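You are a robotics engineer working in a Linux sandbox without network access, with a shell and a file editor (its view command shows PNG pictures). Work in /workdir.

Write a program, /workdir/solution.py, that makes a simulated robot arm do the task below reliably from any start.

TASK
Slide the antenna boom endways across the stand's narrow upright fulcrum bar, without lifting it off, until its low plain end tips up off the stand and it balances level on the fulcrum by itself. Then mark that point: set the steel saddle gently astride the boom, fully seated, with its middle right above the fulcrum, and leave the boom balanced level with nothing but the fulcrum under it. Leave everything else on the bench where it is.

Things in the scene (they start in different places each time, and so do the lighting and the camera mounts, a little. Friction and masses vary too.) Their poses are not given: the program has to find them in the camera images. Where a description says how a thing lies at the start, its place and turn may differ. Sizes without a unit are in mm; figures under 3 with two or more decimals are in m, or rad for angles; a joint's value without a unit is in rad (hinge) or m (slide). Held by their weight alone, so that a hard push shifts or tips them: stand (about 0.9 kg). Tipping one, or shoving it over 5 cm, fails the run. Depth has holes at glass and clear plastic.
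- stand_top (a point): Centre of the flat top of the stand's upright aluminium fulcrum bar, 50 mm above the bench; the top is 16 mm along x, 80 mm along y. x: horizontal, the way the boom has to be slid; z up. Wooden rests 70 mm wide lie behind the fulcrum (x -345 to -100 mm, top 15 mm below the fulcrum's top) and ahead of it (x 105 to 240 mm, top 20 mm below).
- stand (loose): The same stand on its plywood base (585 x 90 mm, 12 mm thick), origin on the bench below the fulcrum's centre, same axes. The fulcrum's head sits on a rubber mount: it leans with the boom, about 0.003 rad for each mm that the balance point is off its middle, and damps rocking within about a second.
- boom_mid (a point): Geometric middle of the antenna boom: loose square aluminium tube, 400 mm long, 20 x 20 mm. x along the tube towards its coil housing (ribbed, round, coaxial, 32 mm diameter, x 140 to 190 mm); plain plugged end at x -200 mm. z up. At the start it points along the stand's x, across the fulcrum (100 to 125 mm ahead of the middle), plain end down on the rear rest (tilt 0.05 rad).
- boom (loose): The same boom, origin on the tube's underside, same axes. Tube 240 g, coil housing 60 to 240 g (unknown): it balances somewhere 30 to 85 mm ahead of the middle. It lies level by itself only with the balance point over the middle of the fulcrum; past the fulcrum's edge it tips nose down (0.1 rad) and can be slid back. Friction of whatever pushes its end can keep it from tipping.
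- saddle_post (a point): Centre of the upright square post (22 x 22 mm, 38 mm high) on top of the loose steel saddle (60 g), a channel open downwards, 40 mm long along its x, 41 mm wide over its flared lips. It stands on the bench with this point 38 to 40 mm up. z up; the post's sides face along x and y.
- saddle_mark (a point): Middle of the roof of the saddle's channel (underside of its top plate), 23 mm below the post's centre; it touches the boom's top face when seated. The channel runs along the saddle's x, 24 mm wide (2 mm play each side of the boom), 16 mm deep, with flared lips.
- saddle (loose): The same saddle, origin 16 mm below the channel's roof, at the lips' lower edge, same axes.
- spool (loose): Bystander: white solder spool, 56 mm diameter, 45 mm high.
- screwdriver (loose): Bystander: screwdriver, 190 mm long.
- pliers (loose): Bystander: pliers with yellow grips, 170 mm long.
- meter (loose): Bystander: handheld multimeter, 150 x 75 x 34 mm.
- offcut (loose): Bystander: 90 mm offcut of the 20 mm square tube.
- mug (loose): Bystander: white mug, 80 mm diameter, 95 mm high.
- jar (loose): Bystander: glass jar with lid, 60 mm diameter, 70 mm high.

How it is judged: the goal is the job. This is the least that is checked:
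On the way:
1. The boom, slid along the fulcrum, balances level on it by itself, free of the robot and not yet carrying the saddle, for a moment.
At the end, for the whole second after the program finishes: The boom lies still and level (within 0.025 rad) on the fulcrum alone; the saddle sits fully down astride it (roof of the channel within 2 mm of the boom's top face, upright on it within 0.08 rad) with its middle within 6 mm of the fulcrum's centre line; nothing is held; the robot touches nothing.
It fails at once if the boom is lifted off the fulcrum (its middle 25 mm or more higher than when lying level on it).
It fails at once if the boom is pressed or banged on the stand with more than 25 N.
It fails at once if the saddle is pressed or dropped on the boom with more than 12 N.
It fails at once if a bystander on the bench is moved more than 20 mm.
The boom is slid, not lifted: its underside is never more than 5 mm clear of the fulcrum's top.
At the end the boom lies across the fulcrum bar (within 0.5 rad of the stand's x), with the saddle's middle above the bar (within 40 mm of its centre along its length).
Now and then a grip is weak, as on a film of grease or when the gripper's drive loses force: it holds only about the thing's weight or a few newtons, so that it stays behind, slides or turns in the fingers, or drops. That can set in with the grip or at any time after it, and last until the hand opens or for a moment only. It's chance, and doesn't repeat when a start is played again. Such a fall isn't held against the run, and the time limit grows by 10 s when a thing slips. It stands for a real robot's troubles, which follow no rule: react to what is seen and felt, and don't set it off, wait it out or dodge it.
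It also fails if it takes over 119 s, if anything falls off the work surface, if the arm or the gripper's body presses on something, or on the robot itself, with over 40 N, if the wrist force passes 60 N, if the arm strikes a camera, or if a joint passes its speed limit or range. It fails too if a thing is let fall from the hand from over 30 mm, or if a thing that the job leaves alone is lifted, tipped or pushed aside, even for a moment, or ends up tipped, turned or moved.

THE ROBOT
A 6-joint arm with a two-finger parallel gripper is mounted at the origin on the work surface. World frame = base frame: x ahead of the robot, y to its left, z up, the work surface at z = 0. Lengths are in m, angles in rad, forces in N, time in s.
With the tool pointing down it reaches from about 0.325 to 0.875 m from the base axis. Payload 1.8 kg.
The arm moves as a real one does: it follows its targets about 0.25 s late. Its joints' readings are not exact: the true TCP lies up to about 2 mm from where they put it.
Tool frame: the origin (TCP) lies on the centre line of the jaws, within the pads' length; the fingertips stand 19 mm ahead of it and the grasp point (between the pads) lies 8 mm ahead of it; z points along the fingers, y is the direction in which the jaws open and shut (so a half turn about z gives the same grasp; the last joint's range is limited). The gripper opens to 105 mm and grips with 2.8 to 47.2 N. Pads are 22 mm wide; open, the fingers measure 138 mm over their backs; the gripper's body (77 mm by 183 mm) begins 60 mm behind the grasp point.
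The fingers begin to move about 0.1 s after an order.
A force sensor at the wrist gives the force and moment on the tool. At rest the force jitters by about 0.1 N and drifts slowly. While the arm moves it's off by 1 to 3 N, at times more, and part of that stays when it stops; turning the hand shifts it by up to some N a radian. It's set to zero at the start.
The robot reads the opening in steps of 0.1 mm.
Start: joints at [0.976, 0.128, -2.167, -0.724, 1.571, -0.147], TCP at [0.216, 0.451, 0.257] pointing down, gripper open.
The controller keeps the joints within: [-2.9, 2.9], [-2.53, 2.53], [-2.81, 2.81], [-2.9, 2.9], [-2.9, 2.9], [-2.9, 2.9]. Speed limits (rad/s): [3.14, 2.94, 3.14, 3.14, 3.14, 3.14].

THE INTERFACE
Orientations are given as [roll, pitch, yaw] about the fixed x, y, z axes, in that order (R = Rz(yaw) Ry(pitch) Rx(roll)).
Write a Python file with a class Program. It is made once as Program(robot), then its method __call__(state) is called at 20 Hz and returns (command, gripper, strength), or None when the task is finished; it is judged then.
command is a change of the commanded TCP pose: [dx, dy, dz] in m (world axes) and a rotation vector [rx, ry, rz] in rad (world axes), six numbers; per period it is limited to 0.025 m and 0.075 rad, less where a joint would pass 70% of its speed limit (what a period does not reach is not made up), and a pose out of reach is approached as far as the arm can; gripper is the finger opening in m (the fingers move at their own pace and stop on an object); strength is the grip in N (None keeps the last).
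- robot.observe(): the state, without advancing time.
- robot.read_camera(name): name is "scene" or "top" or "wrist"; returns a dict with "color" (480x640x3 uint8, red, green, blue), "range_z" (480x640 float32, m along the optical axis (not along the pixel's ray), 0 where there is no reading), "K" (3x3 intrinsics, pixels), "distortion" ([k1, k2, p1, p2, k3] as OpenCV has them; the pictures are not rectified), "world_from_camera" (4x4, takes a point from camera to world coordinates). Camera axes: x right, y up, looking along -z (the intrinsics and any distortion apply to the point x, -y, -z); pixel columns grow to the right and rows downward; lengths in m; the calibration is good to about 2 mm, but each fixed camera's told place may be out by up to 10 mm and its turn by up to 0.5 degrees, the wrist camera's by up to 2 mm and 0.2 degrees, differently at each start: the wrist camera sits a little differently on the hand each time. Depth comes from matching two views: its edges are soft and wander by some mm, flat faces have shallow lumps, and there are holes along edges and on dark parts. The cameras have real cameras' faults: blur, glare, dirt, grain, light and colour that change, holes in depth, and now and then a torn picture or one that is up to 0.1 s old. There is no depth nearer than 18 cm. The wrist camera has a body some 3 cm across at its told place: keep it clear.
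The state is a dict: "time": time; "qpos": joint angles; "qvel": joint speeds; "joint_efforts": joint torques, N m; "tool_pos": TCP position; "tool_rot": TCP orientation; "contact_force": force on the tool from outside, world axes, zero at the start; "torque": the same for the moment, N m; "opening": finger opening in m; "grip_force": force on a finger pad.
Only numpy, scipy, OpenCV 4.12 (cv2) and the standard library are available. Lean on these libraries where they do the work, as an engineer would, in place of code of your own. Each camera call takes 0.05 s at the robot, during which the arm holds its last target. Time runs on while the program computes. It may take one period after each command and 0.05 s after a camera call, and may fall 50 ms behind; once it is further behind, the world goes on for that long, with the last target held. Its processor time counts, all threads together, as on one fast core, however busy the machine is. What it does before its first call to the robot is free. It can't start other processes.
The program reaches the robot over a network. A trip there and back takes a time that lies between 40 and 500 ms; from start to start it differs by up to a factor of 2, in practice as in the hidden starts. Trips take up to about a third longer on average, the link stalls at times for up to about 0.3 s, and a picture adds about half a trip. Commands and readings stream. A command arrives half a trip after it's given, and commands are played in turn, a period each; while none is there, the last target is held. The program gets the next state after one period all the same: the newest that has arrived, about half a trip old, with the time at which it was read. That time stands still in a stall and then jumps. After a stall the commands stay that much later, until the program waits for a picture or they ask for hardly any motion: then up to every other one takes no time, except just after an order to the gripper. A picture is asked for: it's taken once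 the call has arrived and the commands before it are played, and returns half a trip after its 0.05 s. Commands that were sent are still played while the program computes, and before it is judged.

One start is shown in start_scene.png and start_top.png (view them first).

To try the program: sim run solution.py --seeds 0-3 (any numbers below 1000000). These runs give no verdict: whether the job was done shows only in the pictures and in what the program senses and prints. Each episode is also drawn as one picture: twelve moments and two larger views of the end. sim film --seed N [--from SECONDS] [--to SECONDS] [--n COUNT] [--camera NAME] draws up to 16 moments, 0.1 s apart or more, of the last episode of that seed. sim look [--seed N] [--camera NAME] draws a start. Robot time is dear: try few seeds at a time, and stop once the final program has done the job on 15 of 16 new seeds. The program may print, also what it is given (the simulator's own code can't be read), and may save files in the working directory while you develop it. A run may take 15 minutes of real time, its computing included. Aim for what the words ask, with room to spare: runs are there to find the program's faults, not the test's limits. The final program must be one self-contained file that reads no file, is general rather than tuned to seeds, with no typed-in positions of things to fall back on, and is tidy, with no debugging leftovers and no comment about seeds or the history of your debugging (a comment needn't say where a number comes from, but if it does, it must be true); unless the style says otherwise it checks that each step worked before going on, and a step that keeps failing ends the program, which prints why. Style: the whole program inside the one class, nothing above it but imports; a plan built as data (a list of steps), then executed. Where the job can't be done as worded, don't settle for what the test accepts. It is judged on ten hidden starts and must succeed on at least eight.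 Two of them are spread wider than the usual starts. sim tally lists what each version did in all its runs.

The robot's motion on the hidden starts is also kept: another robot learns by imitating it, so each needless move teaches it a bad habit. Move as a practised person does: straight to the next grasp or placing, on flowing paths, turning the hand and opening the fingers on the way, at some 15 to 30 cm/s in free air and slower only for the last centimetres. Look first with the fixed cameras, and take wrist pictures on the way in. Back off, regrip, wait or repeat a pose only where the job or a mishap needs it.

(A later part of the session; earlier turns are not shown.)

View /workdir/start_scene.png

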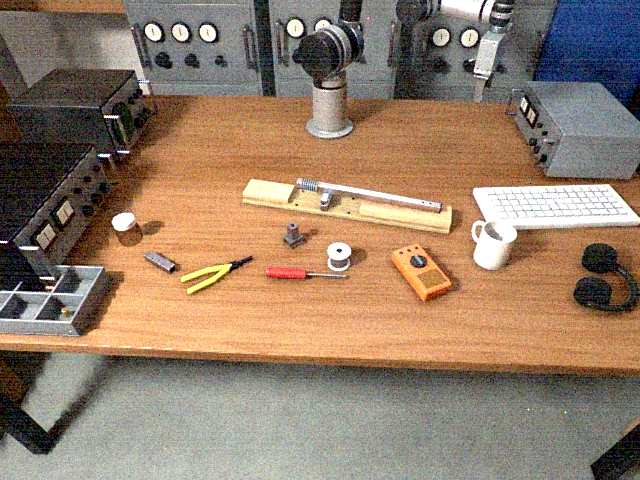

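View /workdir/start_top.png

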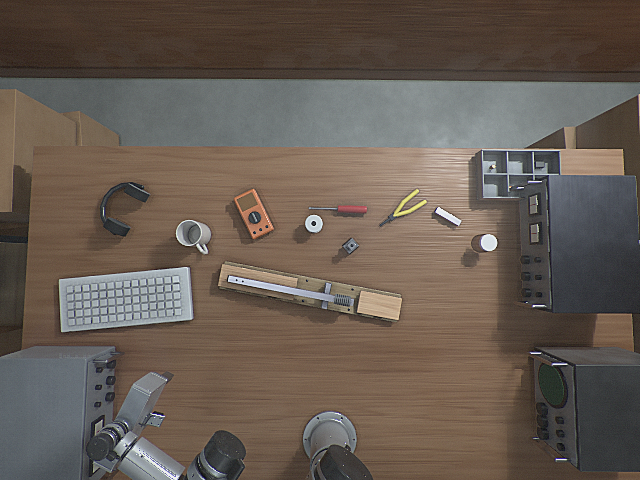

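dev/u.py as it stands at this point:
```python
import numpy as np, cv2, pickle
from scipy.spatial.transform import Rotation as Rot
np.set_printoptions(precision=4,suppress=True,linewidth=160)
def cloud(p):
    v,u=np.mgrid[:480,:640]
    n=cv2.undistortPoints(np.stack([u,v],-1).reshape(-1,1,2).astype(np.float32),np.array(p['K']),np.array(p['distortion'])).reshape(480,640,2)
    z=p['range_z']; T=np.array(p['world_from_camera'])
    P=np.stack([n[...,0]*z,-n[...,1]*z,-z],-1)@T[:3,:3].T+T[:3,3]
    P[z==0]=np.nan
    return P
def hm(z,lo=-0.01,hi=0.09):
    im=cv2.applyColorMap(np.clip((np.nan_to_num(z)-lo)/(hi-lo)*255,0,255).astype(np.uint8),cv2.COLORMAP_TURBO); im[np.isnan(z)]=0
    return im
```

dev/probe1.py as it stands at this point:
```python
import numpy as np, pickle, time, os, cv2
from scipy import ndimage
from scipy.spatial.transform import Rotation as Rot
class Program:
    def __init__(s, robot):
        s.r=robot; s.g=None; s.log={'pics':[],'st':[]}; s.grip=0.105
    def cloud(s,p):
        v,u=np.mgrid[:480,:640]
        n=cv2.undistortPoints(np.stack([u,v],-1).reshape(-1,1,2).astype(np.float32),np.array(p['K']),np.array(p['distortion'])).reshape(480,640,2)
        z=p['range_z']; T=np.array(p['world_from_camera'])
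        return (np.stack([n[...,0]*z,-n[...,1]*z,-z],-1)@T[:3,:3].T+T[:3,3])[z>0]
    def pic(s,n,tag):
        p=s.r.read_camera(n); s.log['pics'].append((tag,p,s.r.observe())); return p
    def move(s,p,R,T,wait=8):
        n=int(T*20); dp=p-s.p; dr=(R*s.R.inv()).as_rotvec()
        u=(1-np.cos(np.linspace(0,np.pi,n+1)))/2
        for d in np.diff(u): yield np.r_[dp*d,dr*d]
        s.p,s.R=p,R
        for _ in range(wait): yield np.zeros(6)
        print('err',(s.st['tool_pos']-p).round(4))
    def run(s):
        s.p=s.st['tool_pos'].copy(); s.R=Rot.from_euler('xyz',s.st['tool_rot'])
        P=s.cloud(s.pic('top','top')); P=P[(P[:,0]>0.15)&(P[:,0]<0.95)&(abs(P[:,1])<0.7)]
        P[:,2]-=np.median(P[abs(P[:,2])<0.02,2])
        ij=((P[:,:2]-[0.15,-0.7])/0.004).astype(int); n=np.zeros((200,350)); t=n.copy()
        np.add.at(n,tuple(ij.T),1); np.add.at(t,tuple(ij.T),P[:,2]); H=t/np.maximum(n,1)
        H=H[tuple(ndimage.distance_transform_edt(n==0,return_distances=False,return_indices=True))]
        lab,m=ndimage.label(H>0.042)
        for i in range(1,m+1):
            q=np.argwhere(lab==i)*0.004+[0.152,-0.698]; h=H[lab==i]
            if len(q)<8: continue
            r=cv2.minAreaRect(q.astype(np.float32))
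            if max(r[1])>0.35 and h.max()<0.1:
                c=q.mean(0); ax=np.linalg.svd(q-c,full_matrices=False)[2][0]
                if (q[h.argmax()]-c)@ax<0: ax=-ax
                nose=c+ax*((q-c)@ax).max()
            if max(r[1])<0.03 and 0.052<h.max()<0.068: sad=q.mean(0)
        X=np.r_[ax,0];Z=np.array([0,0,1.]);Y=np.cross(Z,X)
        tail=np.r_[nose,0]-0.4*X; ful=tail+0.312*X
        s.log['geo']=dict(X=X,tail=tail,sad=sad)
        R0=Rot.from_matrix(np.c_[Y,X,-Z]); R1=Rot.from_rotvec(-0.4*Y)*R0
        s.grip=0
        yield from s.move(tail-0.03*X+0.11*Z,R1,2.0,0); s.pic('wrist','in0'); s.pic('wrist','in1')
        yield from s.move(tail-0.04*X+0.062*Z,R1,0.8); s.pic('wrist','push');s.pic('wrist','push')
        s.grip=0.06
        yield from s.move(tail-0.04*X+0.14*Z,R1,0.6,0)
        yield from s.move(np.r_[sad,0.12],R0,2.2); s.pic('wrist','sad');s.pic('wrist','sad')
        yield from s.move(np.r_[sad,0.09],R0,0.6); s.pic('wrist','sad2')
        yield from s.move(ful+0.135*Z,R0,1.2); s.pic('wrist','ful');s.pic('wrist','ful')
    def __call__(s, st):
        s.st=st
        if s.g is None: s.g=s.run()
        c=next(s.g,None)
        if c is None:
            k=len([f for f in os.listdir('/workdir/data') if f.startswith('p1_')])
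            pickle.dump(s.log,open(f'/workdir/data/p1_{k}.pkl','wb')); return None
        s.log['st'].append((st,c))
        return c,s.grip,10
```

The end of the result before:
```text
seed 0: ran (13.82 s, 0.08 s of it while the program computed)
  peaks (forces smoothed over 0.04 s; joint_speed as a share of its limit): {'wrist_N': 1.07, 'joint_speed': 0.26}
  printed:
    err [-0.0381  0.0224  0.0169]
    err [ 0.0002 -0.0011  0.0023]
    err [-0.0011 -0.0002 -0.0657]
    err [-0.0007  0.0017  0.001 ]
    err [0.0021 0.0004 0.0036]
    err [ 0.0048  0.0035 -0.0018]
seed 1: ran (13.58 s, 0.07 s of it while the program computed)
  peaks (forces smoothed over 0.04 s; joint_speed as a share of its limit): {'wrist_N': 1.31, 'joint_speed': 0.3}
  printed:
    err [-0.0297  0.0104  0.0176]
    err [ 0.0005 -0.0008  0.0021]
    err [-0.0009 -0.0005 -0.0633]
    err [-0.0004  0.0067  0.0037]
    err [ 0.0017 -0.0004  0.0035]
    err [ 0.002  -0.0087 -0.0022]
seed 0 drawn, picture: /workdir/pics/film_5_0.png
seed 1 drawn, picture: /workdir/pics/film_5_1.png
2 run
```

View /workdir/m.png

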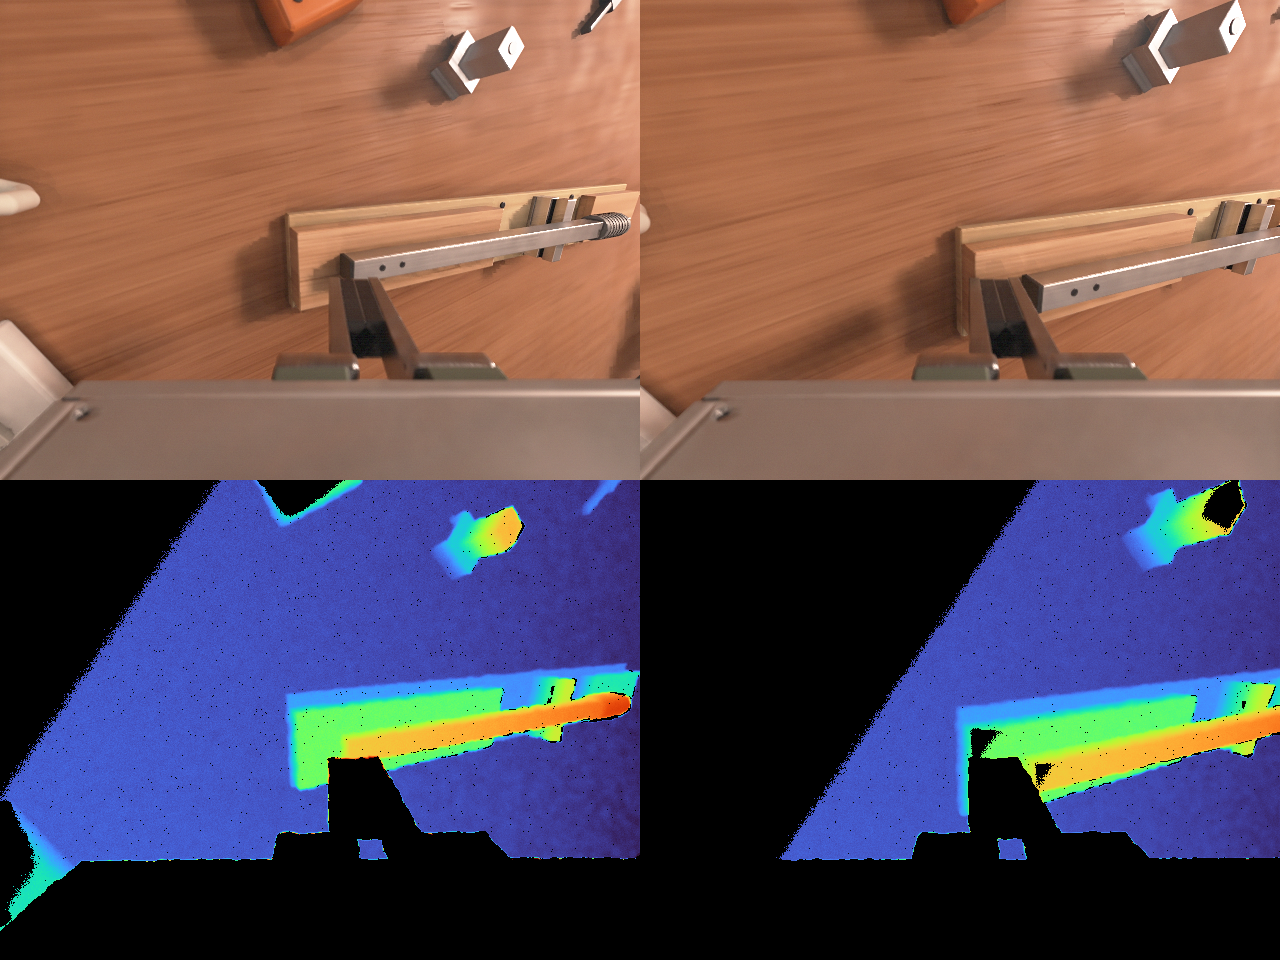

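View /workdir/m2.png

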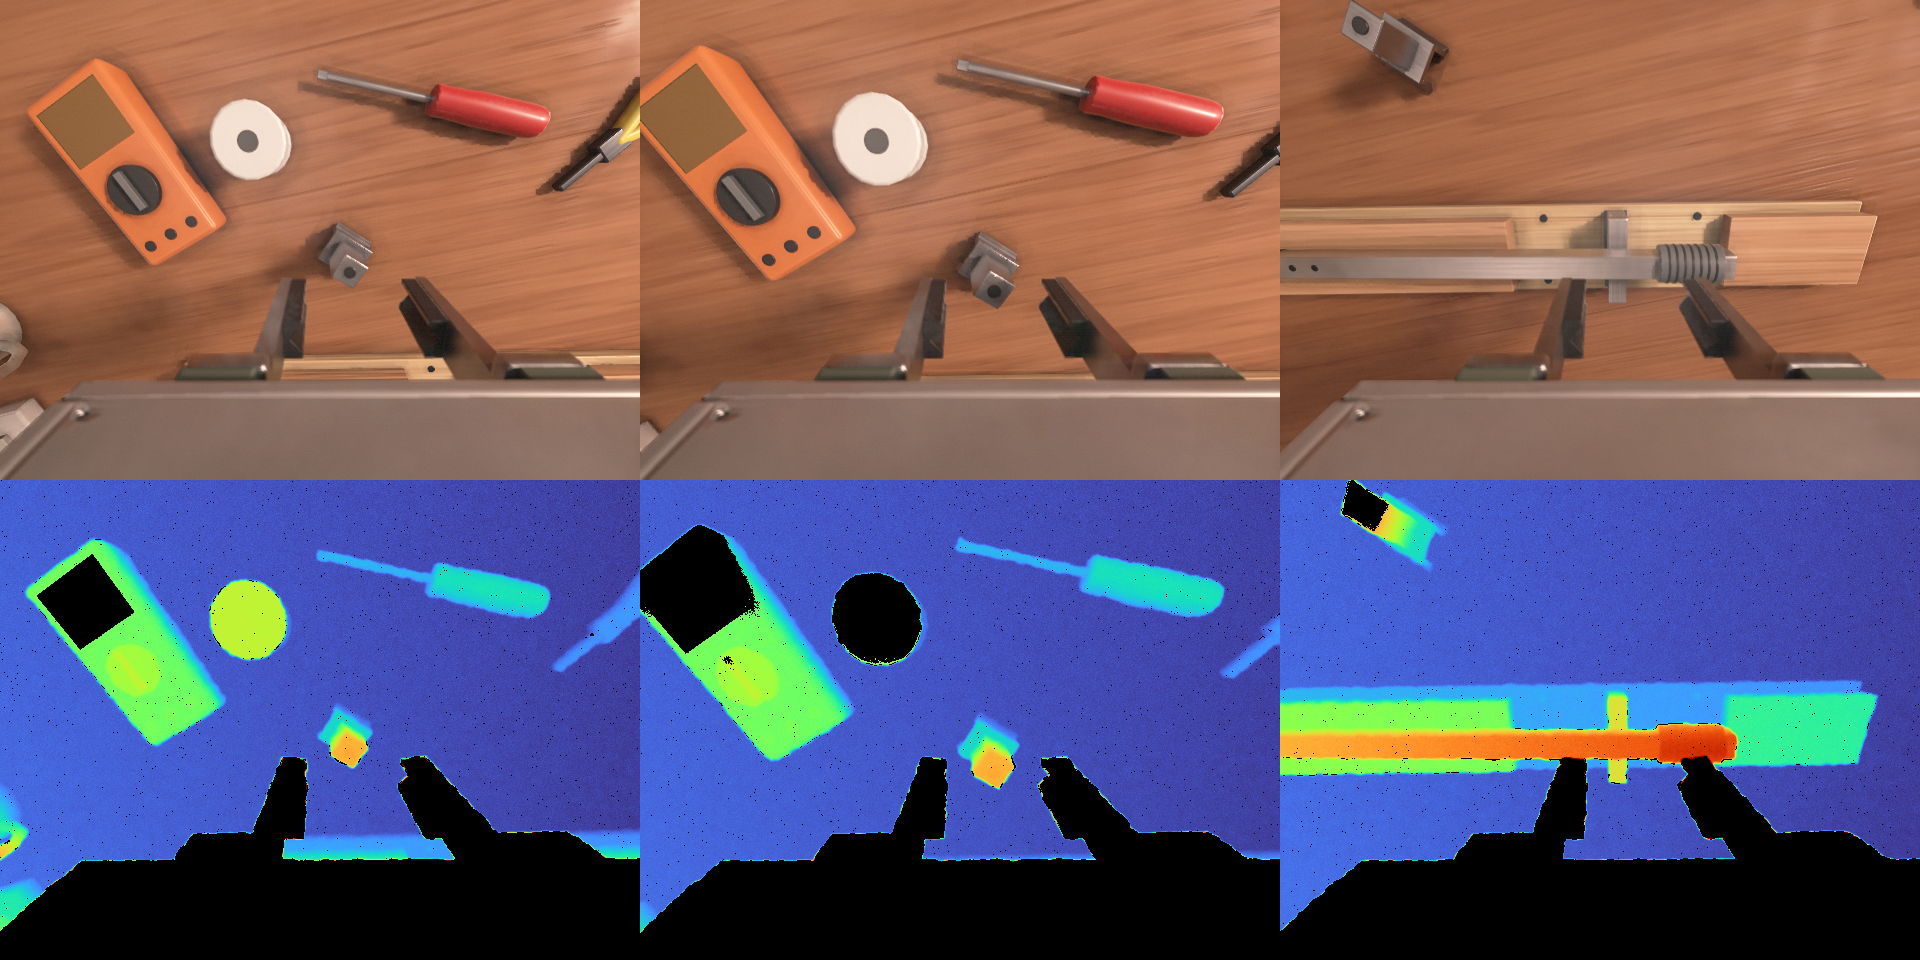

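```bash
cd /workdir; cat >> dev/u.py <<'E'
def level(P):
    Q=P[np.abs(P[:,2])<0.011][::7]
    keep=np.ones(len(Q),bool)
    A=np.c_[Q[:,:2],np.ones(len(Q))]
    for tol in (0.005,0.003,0.002,0.002):
        c=np.linalg.lstsq(A[keep],Q[keep,2],rcond=None)[0]
        keep=np.abs(A@c-Q[:,2])<tol
    return c
def plot(series,xr,yr,w=900,h=300,gx=None,gy=None):
    im=np.full((h,w,3),255,np.uint8)
    fx=lambda x:((np.asarray(x)-xr[0])/(xr[1]-xr[0])*w).astype(int); fy=lambda y:(h-(np.asarray(y)-yr[0])/(yr[1]-yr[0])*h).astype(int)
    if gx:
        for x in np.arange(np.ceil(xr[0]/gx),xr[1]/gx)*gx: cv2.line(im,(int(fx(x)),0),(int(fx(x)),h),(220,220,220)); cv2.putText(im,f'{x:g}',(int(fx(x)),h-3),0,0.35,(0,0,0))
    if gy:
        for y in np.arange(np.ceil(yr[0]/gy),yr[1]/gy)*gy: cv2.line(im,(0,int(fy(y))),(w,int(fy(y))),(220,220,220)); cv2.putText(im,f'{y:g}',(0,int(fy(y))),0,0.35,(0,0,0))
    for (x,y),c in zip(series,[(0,0,220),(0,160,0),(220,0,0),(0,0,0),(200,0,200),(0,160,200)]):
        a,b=fx(x),fy(y); k=(a>=0)&(a<w-1)&(b>=0)&(b<h-1); a,b=a[k],b[k]
        im[b,a]=c; 
        if len(a)<3000: im[b+1,a]=c; im[b,a+1]=c; im[b+1,a+1]=c
    return im
E
cat > dev/a3.py <<'E'
from u import *
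rows=[]
for k in (0,1):
    d=pickle.load(open(f'data/p1_{k}.pkl','rb')); X=d['geo']['X']; Y=np.cross([0,0,1],X); r=[]
    for i,(t,p,st) in enumerate(d['pics']):
        if i==0: continue
        P=cloud(p); c=level(P[~np.isnan(P[...,0])]); T=p['world_from_camera']
        print(t,'slope X,Y',np.array([c[:2]@X[:2],c[:2]@Y[:2]]),'z under cam',round(c@np.r_[T[:2,3],1],4),'cam h',T[2,3].round(3))
        if i in(2,3,8): r.append(hm(P[...,2]-P[...,:2]@c[:2]-c[2],-0.003,0.003))
    rows.append(np.hstack(r))
cv2.imwrite('m.png',np.vstack(rows))
S=d['st']; t=np.array([s['time'] for s,c in S]); pos=np.array([s['tool_pos'] for s,c in S]); cmd=pos[0]+np.cumsum([c[:3] for s,c in S],0)
F=np.array([s['contact_force'] for s,c in S]);M=np.array([s['torque'] for s,c in S])
a=[plot([(t,pos[:,2]),(t,cmd[:,2]),(t,[s['opening'] for s,c in S])],(0,13),(0,.26),1500,500,.5,.02),plot([(t,F[:,i]) for i in range(3)],(0,13),(-3,3),1500,300,.5,.5),plot([(t,M[:,i]) for i in range(3)],(0,13),(-.3,.3),1500,300,.5,.05)]
cv2.imwrite('m2.png',np.vstack(a))
for t_,p,st in d['pics']: print(t_,st['time'],st['tool_pos'])
print(cmd[-1])
E
python3 dev/a3.py
```

View /workdir/m.png

View /workdir/m2.png

```text
in0 slope X,Y [-0.0083 -0.0053] z under cam -0.0007 cam h 0.232
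in1 slope X,Y [-0.0084 -0.0049] z under cam -0.0008 cam h 0.228
push slope X,Y [-0.0084 -0.0049] z under cam -0.0008 cam h 0.18
push slope X,Y [-0.0085 -0.0049] z under cam -0.0008 cam h 0.179
sad slope X,Y [-0.0095 -0.0026] z under cam -0.0011 cam h 0.256
sad slope X,Y [-0.0095 -0.0025] z under cam -0.0011 cam h 0.256
sad2 slope X,Y [-0.0095 -0.0025] z under cam -0.0011 cam h 0.227
ful slope X,Y [-0.0097 -0.0012] z under cam -0.0007 cam h 0.269
ful slope X,Y [-0.0096 -0.0012] z under cam -0.0007 cam h 0.27
in0 slope X,Y [-0.0069 -0.0047] z under cam -0.0021 cam h 0.234
in1 slope X,Y [-0.007  -0.0047] z under cam -0.0021 cam h 0.228
push slope X,Y [-0.007  -0.0046] z under cam -0.002 cam h 0.18
push slope X,Y [-0.0069 -0.0046] z under cam -0.002 cam h 0.179
sad slope X,Y [-0.0068  0.0008] z under cam -0.0014 cam h 0.257
sad slope X,Y [-0.0069  0.0009] z under cam -0.0014 cam h 0.256
sad2 slope X,Y [-0.0069  0.0008] z under cam -0.0013 cam h 0.227
ful slope X,Y [-0.0076 -0.0008] z under cam -0.0013 cam h 0.269
ful slope X,Y [-0.0075 -0.0008] z under cam -0.0013 cam h 0.27
top 0.225 [0.2162 0.4503 0.2566]
in0 2.625 [0.4881 0.37   0.1126]
in1 2.9417 [0.4916 0.3692 0.1118]
push 4.4667 [0.4901 0.3787 0.0635]
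push 4.7833 [0.49   0.3787 0.063 ]
sad 8.3083 [ 0.6427 -0.2801  0.1215]
sad 8.6333 [ 0.6427 -0.2808  0.121 ]
sad2 9.95 [ 0.6431 -0.2812  0.0917]
ful 11.875 [0.5532 0.0314 0.1352]
ful 12.1917 [0.5531 0.0324 0.1358]
[0.5528 0.032  0.135 ]
```

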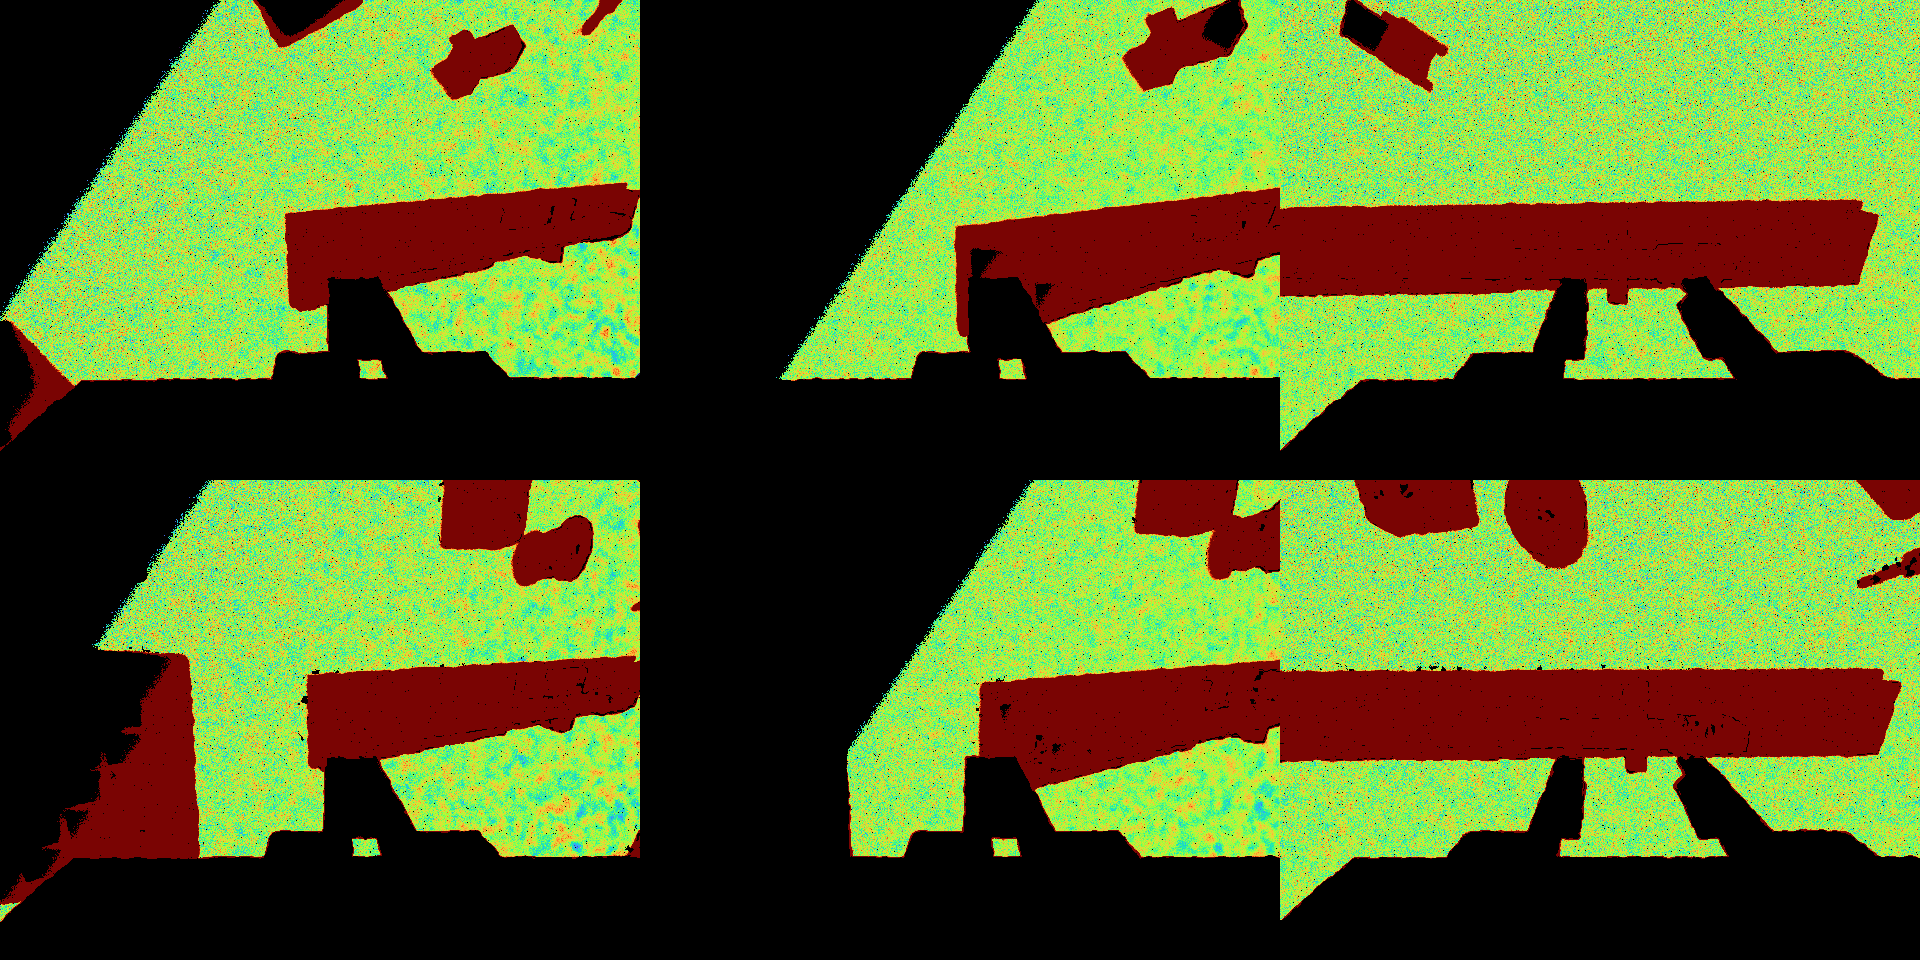

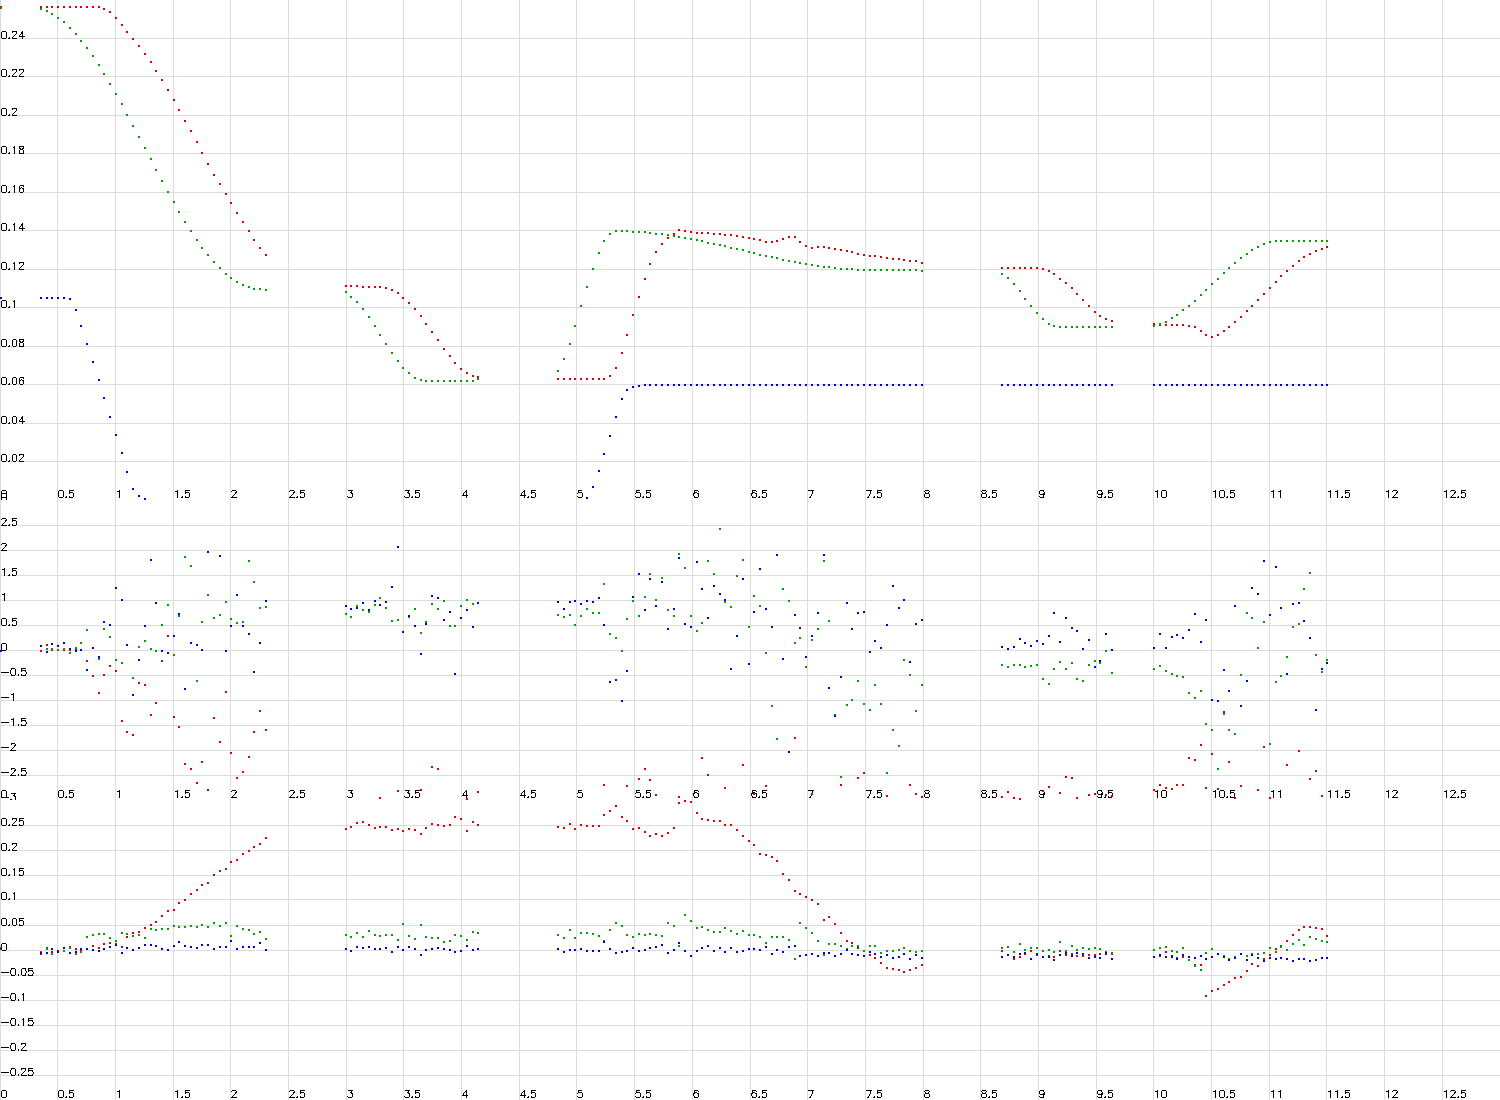

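```bash
cd /workdir; cat >> dev/u.py <<'E'
def lcloud(p):
    P=cloud(p).reshape(-1,3); P=P[~np.isnan(P[:,0])]; c=level(P); o=p['world_from_camera'][:3,3]
    P=Rot.from_rotvec([-c[1],c[0],0]).apply(P-o)+o; P[:,2]-=c@np.r_[o[:2],1]
    return P
E
cat > dev/a4.py <<'E'
from u import *
d=pickle.load(open(f'data/p1_1.pkl','rb'))
S=d['st']; t=np.array([s['time'] for s,c in S]); pos=np.array([s['tool_pos'] for s,c in S]); cmd=pos[0]+np.cumsum([c[:3] for s,c in S],0)
for i in range(len(S)):
    if t[i]>9.9 or 2.9<t[i]<4.9: print(round(t[i],2),cmd[i]*1000,pos[i]*1000,S[i][0]['tool_rot'],S[i][0]['qpos'])
rows=[]
for k in (0,1):
    d=pickle.load(open(f'data/p1_{k}.pkl','rb')); X=d['geo']['X']; Y=np.cross([0,0,1],X); B=np.c_[X,Y,[0,0,1]]
    Q=[(lcloud(d['pics'][i][1])-d['geo']['tail'])@B*1000 for i in (2,3,8)]
    y0=np.median(Q[2][(Q[2][:,2]>60)&(abs(Q[2][:,1])<30),1])
    rows.append(plot([(q[m,0],q[m,2]) for q in Q for m in [abs(q[:,1]-y0)<4]],(-50,450),(0,100),1800,360,20,10))
    if k==0: rows.append(plot([(q[m,0],q[m,2]) for q in Q for m in [abs(q[:,1]-y0-23)<6]],(-50,450),(0,100),1800,360,20,10))
    a=plot([(q[m,1],q[m,2]-0.05*(q[m,0]-150)) for q in Q for m in [abs(q[:,0]-150)<30]],(-50,50),(0,80),450,360,10,10)
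    Ss=[(lcloud(d['pics'][i][1])-np.r_[d['geo']['sad'],0])*1000 for i in (5,7,2,8)]; Ss=[s[(np.hypot(s[:,0],s[:,1])<40)&(s[:,2]>2)] for s in Ss]
    top=Ss[0][Ss[0][:,2]>54]; r=cv2.minAreaRect(top[:,:2].astype(np.float32)); print(r)
    Ss=[Rot.from_euler('z',-r[2],degrees=True).apply(s-np.r_[r[0],0]) for s in Ss if len(s)]
    rows.append(np.hstack([a,plot([(s[:,0],s[:,1]) for s in Ss],(-50,50),(-40,40),450,360,10,10)]+[plot([(s[m,j],s[m,2]) for s in Ss for m in [abs(s[:,1-j])<9]],(-50,50),(0,80),450,360,10,10) for j in (0,1)]))
cv2.imwrite('m.png',np.vstack(rows))
d=pickle.load(open(f'data/p1_0.pkl','rb'))
cv2.imwrite('m2.png',np.hstack([cv2.resize(d['pics'][i][1]['color'][y:y+120,x:x+130,::-1],None,fx=4,fy=4,interpolation=cv2.INTER_CUBIC) for i,x,y in ((8,50,0),(3,480,0),(3,310,255))]))
E
python3 dev/a4.py
```

View /workdir/m.png

View /workdir/m2.png

```text
2.99 [491.3391 368.7684 108.1731] [491.645  369.1507 111.6299] [ 2.7422 -0.0032  0.1821] [ 0.6376  0.6839 -1.79   -0.7223  1.2127  0.4889]
3.04 [491.2561 369.2229 105.9553] [491.6903 369.0698 111.497 ] [ 2.7419 -0.003   0.1819] [ 0.6374  0.6841 -1.7899 -0.7221  1.2126  0.489 ]
3.09 [491.1445 369.8346 102.9706] [491.6783 369.0239 111.3347] [ 2.7417 -0.0027  0.1818] [ 0.6374  0.6844 -1.7898 -0.7219  1.2125  0.4892]
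3.14 [491.0084 370.58    99.3337] [491.686  369.0048 111.239 ] [ 2.7416 -0.0026  0.1817] [ 0.6374  0.6846 -1.7897 -0.7218  1.2125  0.4892]
3.19 [490.8532 371.4304  95.1844] [491.6792 368.9678 111.1401] [ 2.7415 -0.0024  0.1816] [ 0.6373  0.6848 -1.7896 -0.7217  1.2125  0.4893]
3.24 [490.6848 372.3531  90.6822] [491.6907 368.9212 111.0557] [ 2.7415 -0.0023  0.1815] [ 0.6373  0.6849 -1.7896 -0.7216  1.2125  0.4893]
3.29 [490.5096 373.3127  86.    ] [491.6915 368.914  110.9349] [ 2.7414 -0.0022  0.1815] [ 0.6373  0.6852 -1.7895 -0.7217  1.2125  0.4893]
3.34 [490.3345 374.2723  81.3178] [491.6312 368.9232 110.5814] [ 2.7412 -0.0018  0.1814] [ 0.6373  0.6858 -1.7894 -0.7217  1.2125  0.4895]
3.39 [490.166  375.195   76.8156] [491.4606 368.7444 109.6231] [ 2.7405 -0.0005  0.1811] [ 0.6373  0.6874 -1.7893 -0.7217  1.2124  0.4898]
3.44 [490.0108 376.0454  72.6663] [491.1322 368.4864 107.9351] [2.7392 0.0017 0.1806] [ 0.6373  0.6902 -1.7892 -0.7216  1.2124  0.4903]
3.49 [489.8748 376.7907  69.0294] [490.8063 368.2414 105.4492] [2.738  0.0041 0.18  ] [ 0.6372  0.6947 -1.7892 -0.7232  1.2125  0.4909]
3.54 [489.7631 377.4024  66.0447] [491.186  368.5569 102.926 ] [2.7384 0.003  0.1793] [ 0.6373  0.7007 -1.7891 -0.73    1.2125  0.4917]
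3.59 [489.6801 377.857   63.8269] [491.6033 368.8514  99.7453] [2.7387 0.0018 0.1785] [ 0.6373  0.7081 -1.7891 -0.7383  1.2124  0.4926]
3.64 [489.629  378.1369  62.4612] [491.8504 369.0539  95.8534] [2.7387 0.0016 0.1774] [ 0.6373  0.7167 -1.789  -0.7466  1.2125  0.4938]
3.69 [489.6118 378.2314  62.    ] [492.4507 369.4624  91.8951] [2.7388 0.0008 0.1763] [ 0.6373  0.7262 -1.7879 -0.7552  1.2124  0.4949]
3.74 [489.6118 378.2314  62.    ] [492.989  369.8917  87.7083] [2.7389 0.0001 0.1752] [ 0.6373  0.736  -1.7867 -0.7642  1.2125  0.4961]
3.79 [489.6118 378.2314  62.    ] [493.1905 370.4108  83.3149] [ 2.7388 -0.0001  0.1745] [ 0.6378  0.7461 -1.7857 -0.7728  1.2125  0.4974]
3.84 [489.6118 378.2314  62.    ] [492.8406 371.4485  79.0228] [ 2.7386 -0.      0.1751] [ 0.6395  0.7557 -1.7848 -0.781   1.2125  0.4986]
3.89 [489.6118 378.2314  62.    ] [492.3028 372.6735  75.0494] [ 2.7383 -0.0001  0.1762] [ 0.6416  0.7647 -1.7838 -0.7886  1.2124  0.4998]
3.94 [489.6118 378.2314  62.    ] [491.6704 373.946   71.513 ] [2.7381 0.     0.1775] [ 0.6438  0.7727 -1.7829 -0.7952  1.2125  0.5007]
3.99 [489.6118 378.2314  62.    ] [491.1215 375.0234  68.5665] [2.7379 0.     0.1787] [ 0.6458  0.7794 -1.7821 -0.8007  1.2125  0.5016]
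4.04 [489.6118 378.2314  62.    ] [490.6916 375.985   66.3779] [ 2.738  -0.0002  0.1797] [ 0.6474  0.7845 -1.7814 -0.805   1.2126  0.5022]
4.09 [489.6118 378.2314  62.    ] [490.2822 376.7924  64.8416] [ 2.7389 -0.      0.1802] [ 0.6485  0.788  -1.7809 -0.8082  1.2135  0.5027]
4.14 [489.6118 378.2314  63.3289] [490.1384 377.4063  64.0763] [ 2.7394 -0.0006  0.1808] [ 0.6494  0.79   -1.7805 -0.8104  1.2138  0.503 ]
4.83 [489.6118 378.2314  67.225 ] [489.9607 378.6902  62.9952] [ 2.7413 -0.0021  0.1814] [ 0.6509  0.7932 -1.7798 -0.8148  1.2149  0.5037]
4.88 [489.6118 378.2314  73.4228] [489.9157 378.7201  62.9552] [ 2.7413 -0.002   0.1814] [ 0.651   0.7933 -1.7798 -0.8148  1.215   0.5038]
10.0 [ 640.8492 -276.0368   90.7667] [ 643.005  -281.089    91.5704] [ 3.1406 -0.0029  0.1806] [-0.5168  0.8413 -1.6276 -0.9009  1.5719 -0.6974]
10.05 [ 638.9665 -269.4497   91.7127] [ 642.9084 -281.0946   91.4111] [ 3.1408 -0.0027  0.1805] [-0.5169  0.8415 -1.6277 -0.901   1.5719 -0.6974]
10.1 [ 636.3759 -260.386    93.0144] [ 642.8392 -281.0262   91.2608] [ 3.141  -0.0025  0.1806] [-0.5168  0.8416 -1.6279 -0.901   1.5719 -0.6974]
10.15 [ 633.1218 -249.0009   94.6495] [ 642.7954 -280.9989   91.1538] [ 3.141  -0.0024  0.1806] [-0.5168  0.8417 -1.628  -0.9012  1.5719 -0.6974]
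10.2 [ 629.2598 -235.4892   96.5901] [ 642.7862 -280.9962   91.1132] [ 3.1411 -0.0024  0.1806] [-0.5168  0.8418 -1.628  -0.9012  1.5719 -0.6974]
10.25 [ 624.8561 -220.082    98.8029] [ 642.7205 -280.9726   91.0333] [ 3.1411 -0.0023  0.1805] [-0.5168  0.8418 -1.6282 -0.9013  1.5719 -0.6974]
10.3 [ 619.986 -203.043  101.25 ] [ 642.5004 -280.8849   90.8584] [ 3.1412 -0.0022  0.1805] [-0.5169  0.8418 -1.6291 -0.902   1.5719 -0.6974]
10.35 [ 614.7328 -184.6638  103.8896] [ 641.6371 -280.339    89.9844] [-3.1412 -0.0012  0.1805] [-0.5168  0.8418 -1.6321 -0.9038  1.5719 -0.6974]
10.4 [ 609.1864 -165.2587  106.6766] [ 639.687  -279.2193   88.097 ] [-3.1392  0.0011  0.1789] [-0.5168  0.8417 -1.6386 -0.9072  1.5719 -0.6957]
10.45 [ 603.4417 -145.1598  109.5632] [ 636.6725 -276.683    85.8622] [-3.1363  0.0047  0.1744] [-0.5158  0.8399 -1.6499 -0.9119  1.5719 -0.6901]
10.5 [ 597.597  -124.7111  112.5   ] [ 633.919  -271.2496   85.1026] [-3.1345  0.007   0.1721] [-0.5108  0.8339 -1.6658 -0.919   1.5719 -0.683 ]
10.55 [ 591.7523 -104.2623  115.4368] [ 631.543  -263.3073   86.104 ] [-3.1344  0.0073  0.1715] [-0.5024  0.8237 -1.6858 -0.9285  1.5719 -0.6738]
10.6 [586.0076 -84.1635 118.3234] [ 629.0544 -253.184    88.0384] [-3.135   0.0068  0.1712] [-0.491   0.8105 -1.7097 -0.9401  1.5719 -0.6621]
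10.65 [580.4612 -64.7584 121.1104] [ 626.1217 -241.0497   90.4292] [-3.1356  0.0061  0.171 ] [-0.477   0.7949 -1.7373 -0.953   1.5719 -0.648 ]
10.7 [575.208  -46.3791 123.75  ] [ 622.6757 -227.0093   92.9646] [-3.1361  0.0056  0.1709] [-0.4605  0.7776 -1.768  -0.967   1.5719 -0.6313]
10.75 [570.3379 -29.3401 126.1971] [ 618.7132 -211.36     95.5929] [-3.1365  0.0054  0.1708] [-0.4416  0.759  -1.8008 -0.9816  1.5719 -0.6123]
10.8 [565.9342 -13.933  128.4099] [ 614.3885 -194.3124   98.3906] [-3.1368  0.0052  0.1707] [-0.4203  0.7394 -1.8349 -0.9965  1.5719 -0.5911]
10.85 [562.0723  -0.4212 130.3505] [ 609.7369 -176.1379  101.3487] [-3.137   0.0051  0.1708] [-0.397   0.7191 -1.8695 -1.0111  1.5719 -0.5678]
10.9 [558.8182  10.9638 131.9856] [ 604.8507 -157.1471  104.3986] [-3.1373  0.0049  0.1709] [-0.3718  0.6986 -1.9037 -1.0251  1.5719 -0.5427]
10.95 [556.2276  20.0275 133.2873] [ 599.7471 -137.7037  107.4661] [-3.1376  0.0048  0.1711] [-0.3451  0.6782 -1.9367 -1.038   1.5719 -0.5162]
11.0 [554.3448  26.6146 134.2333] [ 594.559  -118.0545  110.5742] [-3.1379  0.0046  0.1714] [-0.3173  0.6583 -1.968  -1.0497  1.5719 -0.4886]
11.05 [553.2021  30.6126 134.8075] [589.3677 -98.6458 113.6567] [-3.1382  0.0043  0.1718] [-0.2889  0.6392 -1.9969 -1.0599  1.5719 -0.4606]
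11.1 [552.819   31.9528 135.    ] [584.2245 -79.7802 116.6198] [-3.1384  0.0041  0.1722] [-0.2604  0.6212 -2.0231 -1.0685  1.5719 -0.4326]
11.15 [552.819   31.9528 135.    ] [579.2534 -61.7519 119.4408] [-3.1387  0.0039  0.1727] [-0.2324  0.6046 -2.0464 -1.0756  1.5719 -0.4051]
11.2 [552.819   31.9528 135.    ] [574.5053 -44.8747 122.0176] [-3.1389  0.0037  0.1733] [-0.2055  0.5896 -2.0667 -1.081   1.5719 -0.3788]
11.25 [552.819   31.9528 135.    ] [570.0677 -29.4345 124.3733] [-3.1391  0.0036  0.1739] [-0.1804  0.5762 -2.084  -1.0852  1.5719 -0.3543]
11.3 [552.819   31.9528 135.    ] [566.0757 -15.756  126.465 ] [-3.1392  0.0034  0.1745] [-0.1577  0.5647 -2.0984 -1.0882  1.5719 -0.3321]
11.35 [552.819   31.9528 135.    ] [562.5709  -3.9094 128.2378] [-3.1393  0.0033  0.1753] [-0.1377  0.555  -2.11   -1.0904  1.572  -0.3129]
11.4 [552.819   31.9528 135.    ] [559.639    5.7383 129.6423] [-3.1394  0.0032  0.1759] [-0.1211  0.5473 -2.119  -1.0918  1.572  -0.297 ]
11.45 [552.819   31.9528 135.    ] [557.3808  13.3723 130.8443] [-3.1395  0.003   0.1763] [-0.1079  0.5413 -2.1256 -1.0927  1.572  -0.2842]
11.5 [552.819   31.9528 135.    ] [555.8398  19.1112 131.9189] [-3.1397  0.0023  0.1769] [-0.0979  0.5367 -2.1301 -1.0933  1.5719 -0.2748]
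((-5.783666133880615, -1.1981353759765625), (71.1651840209961, 30.339679718017578), 83.35167694091797)
((0.4669017791748047, -1.6815910339355469), (36.84743881225586, 71.2815933227539), 6.6063971519470215)
```

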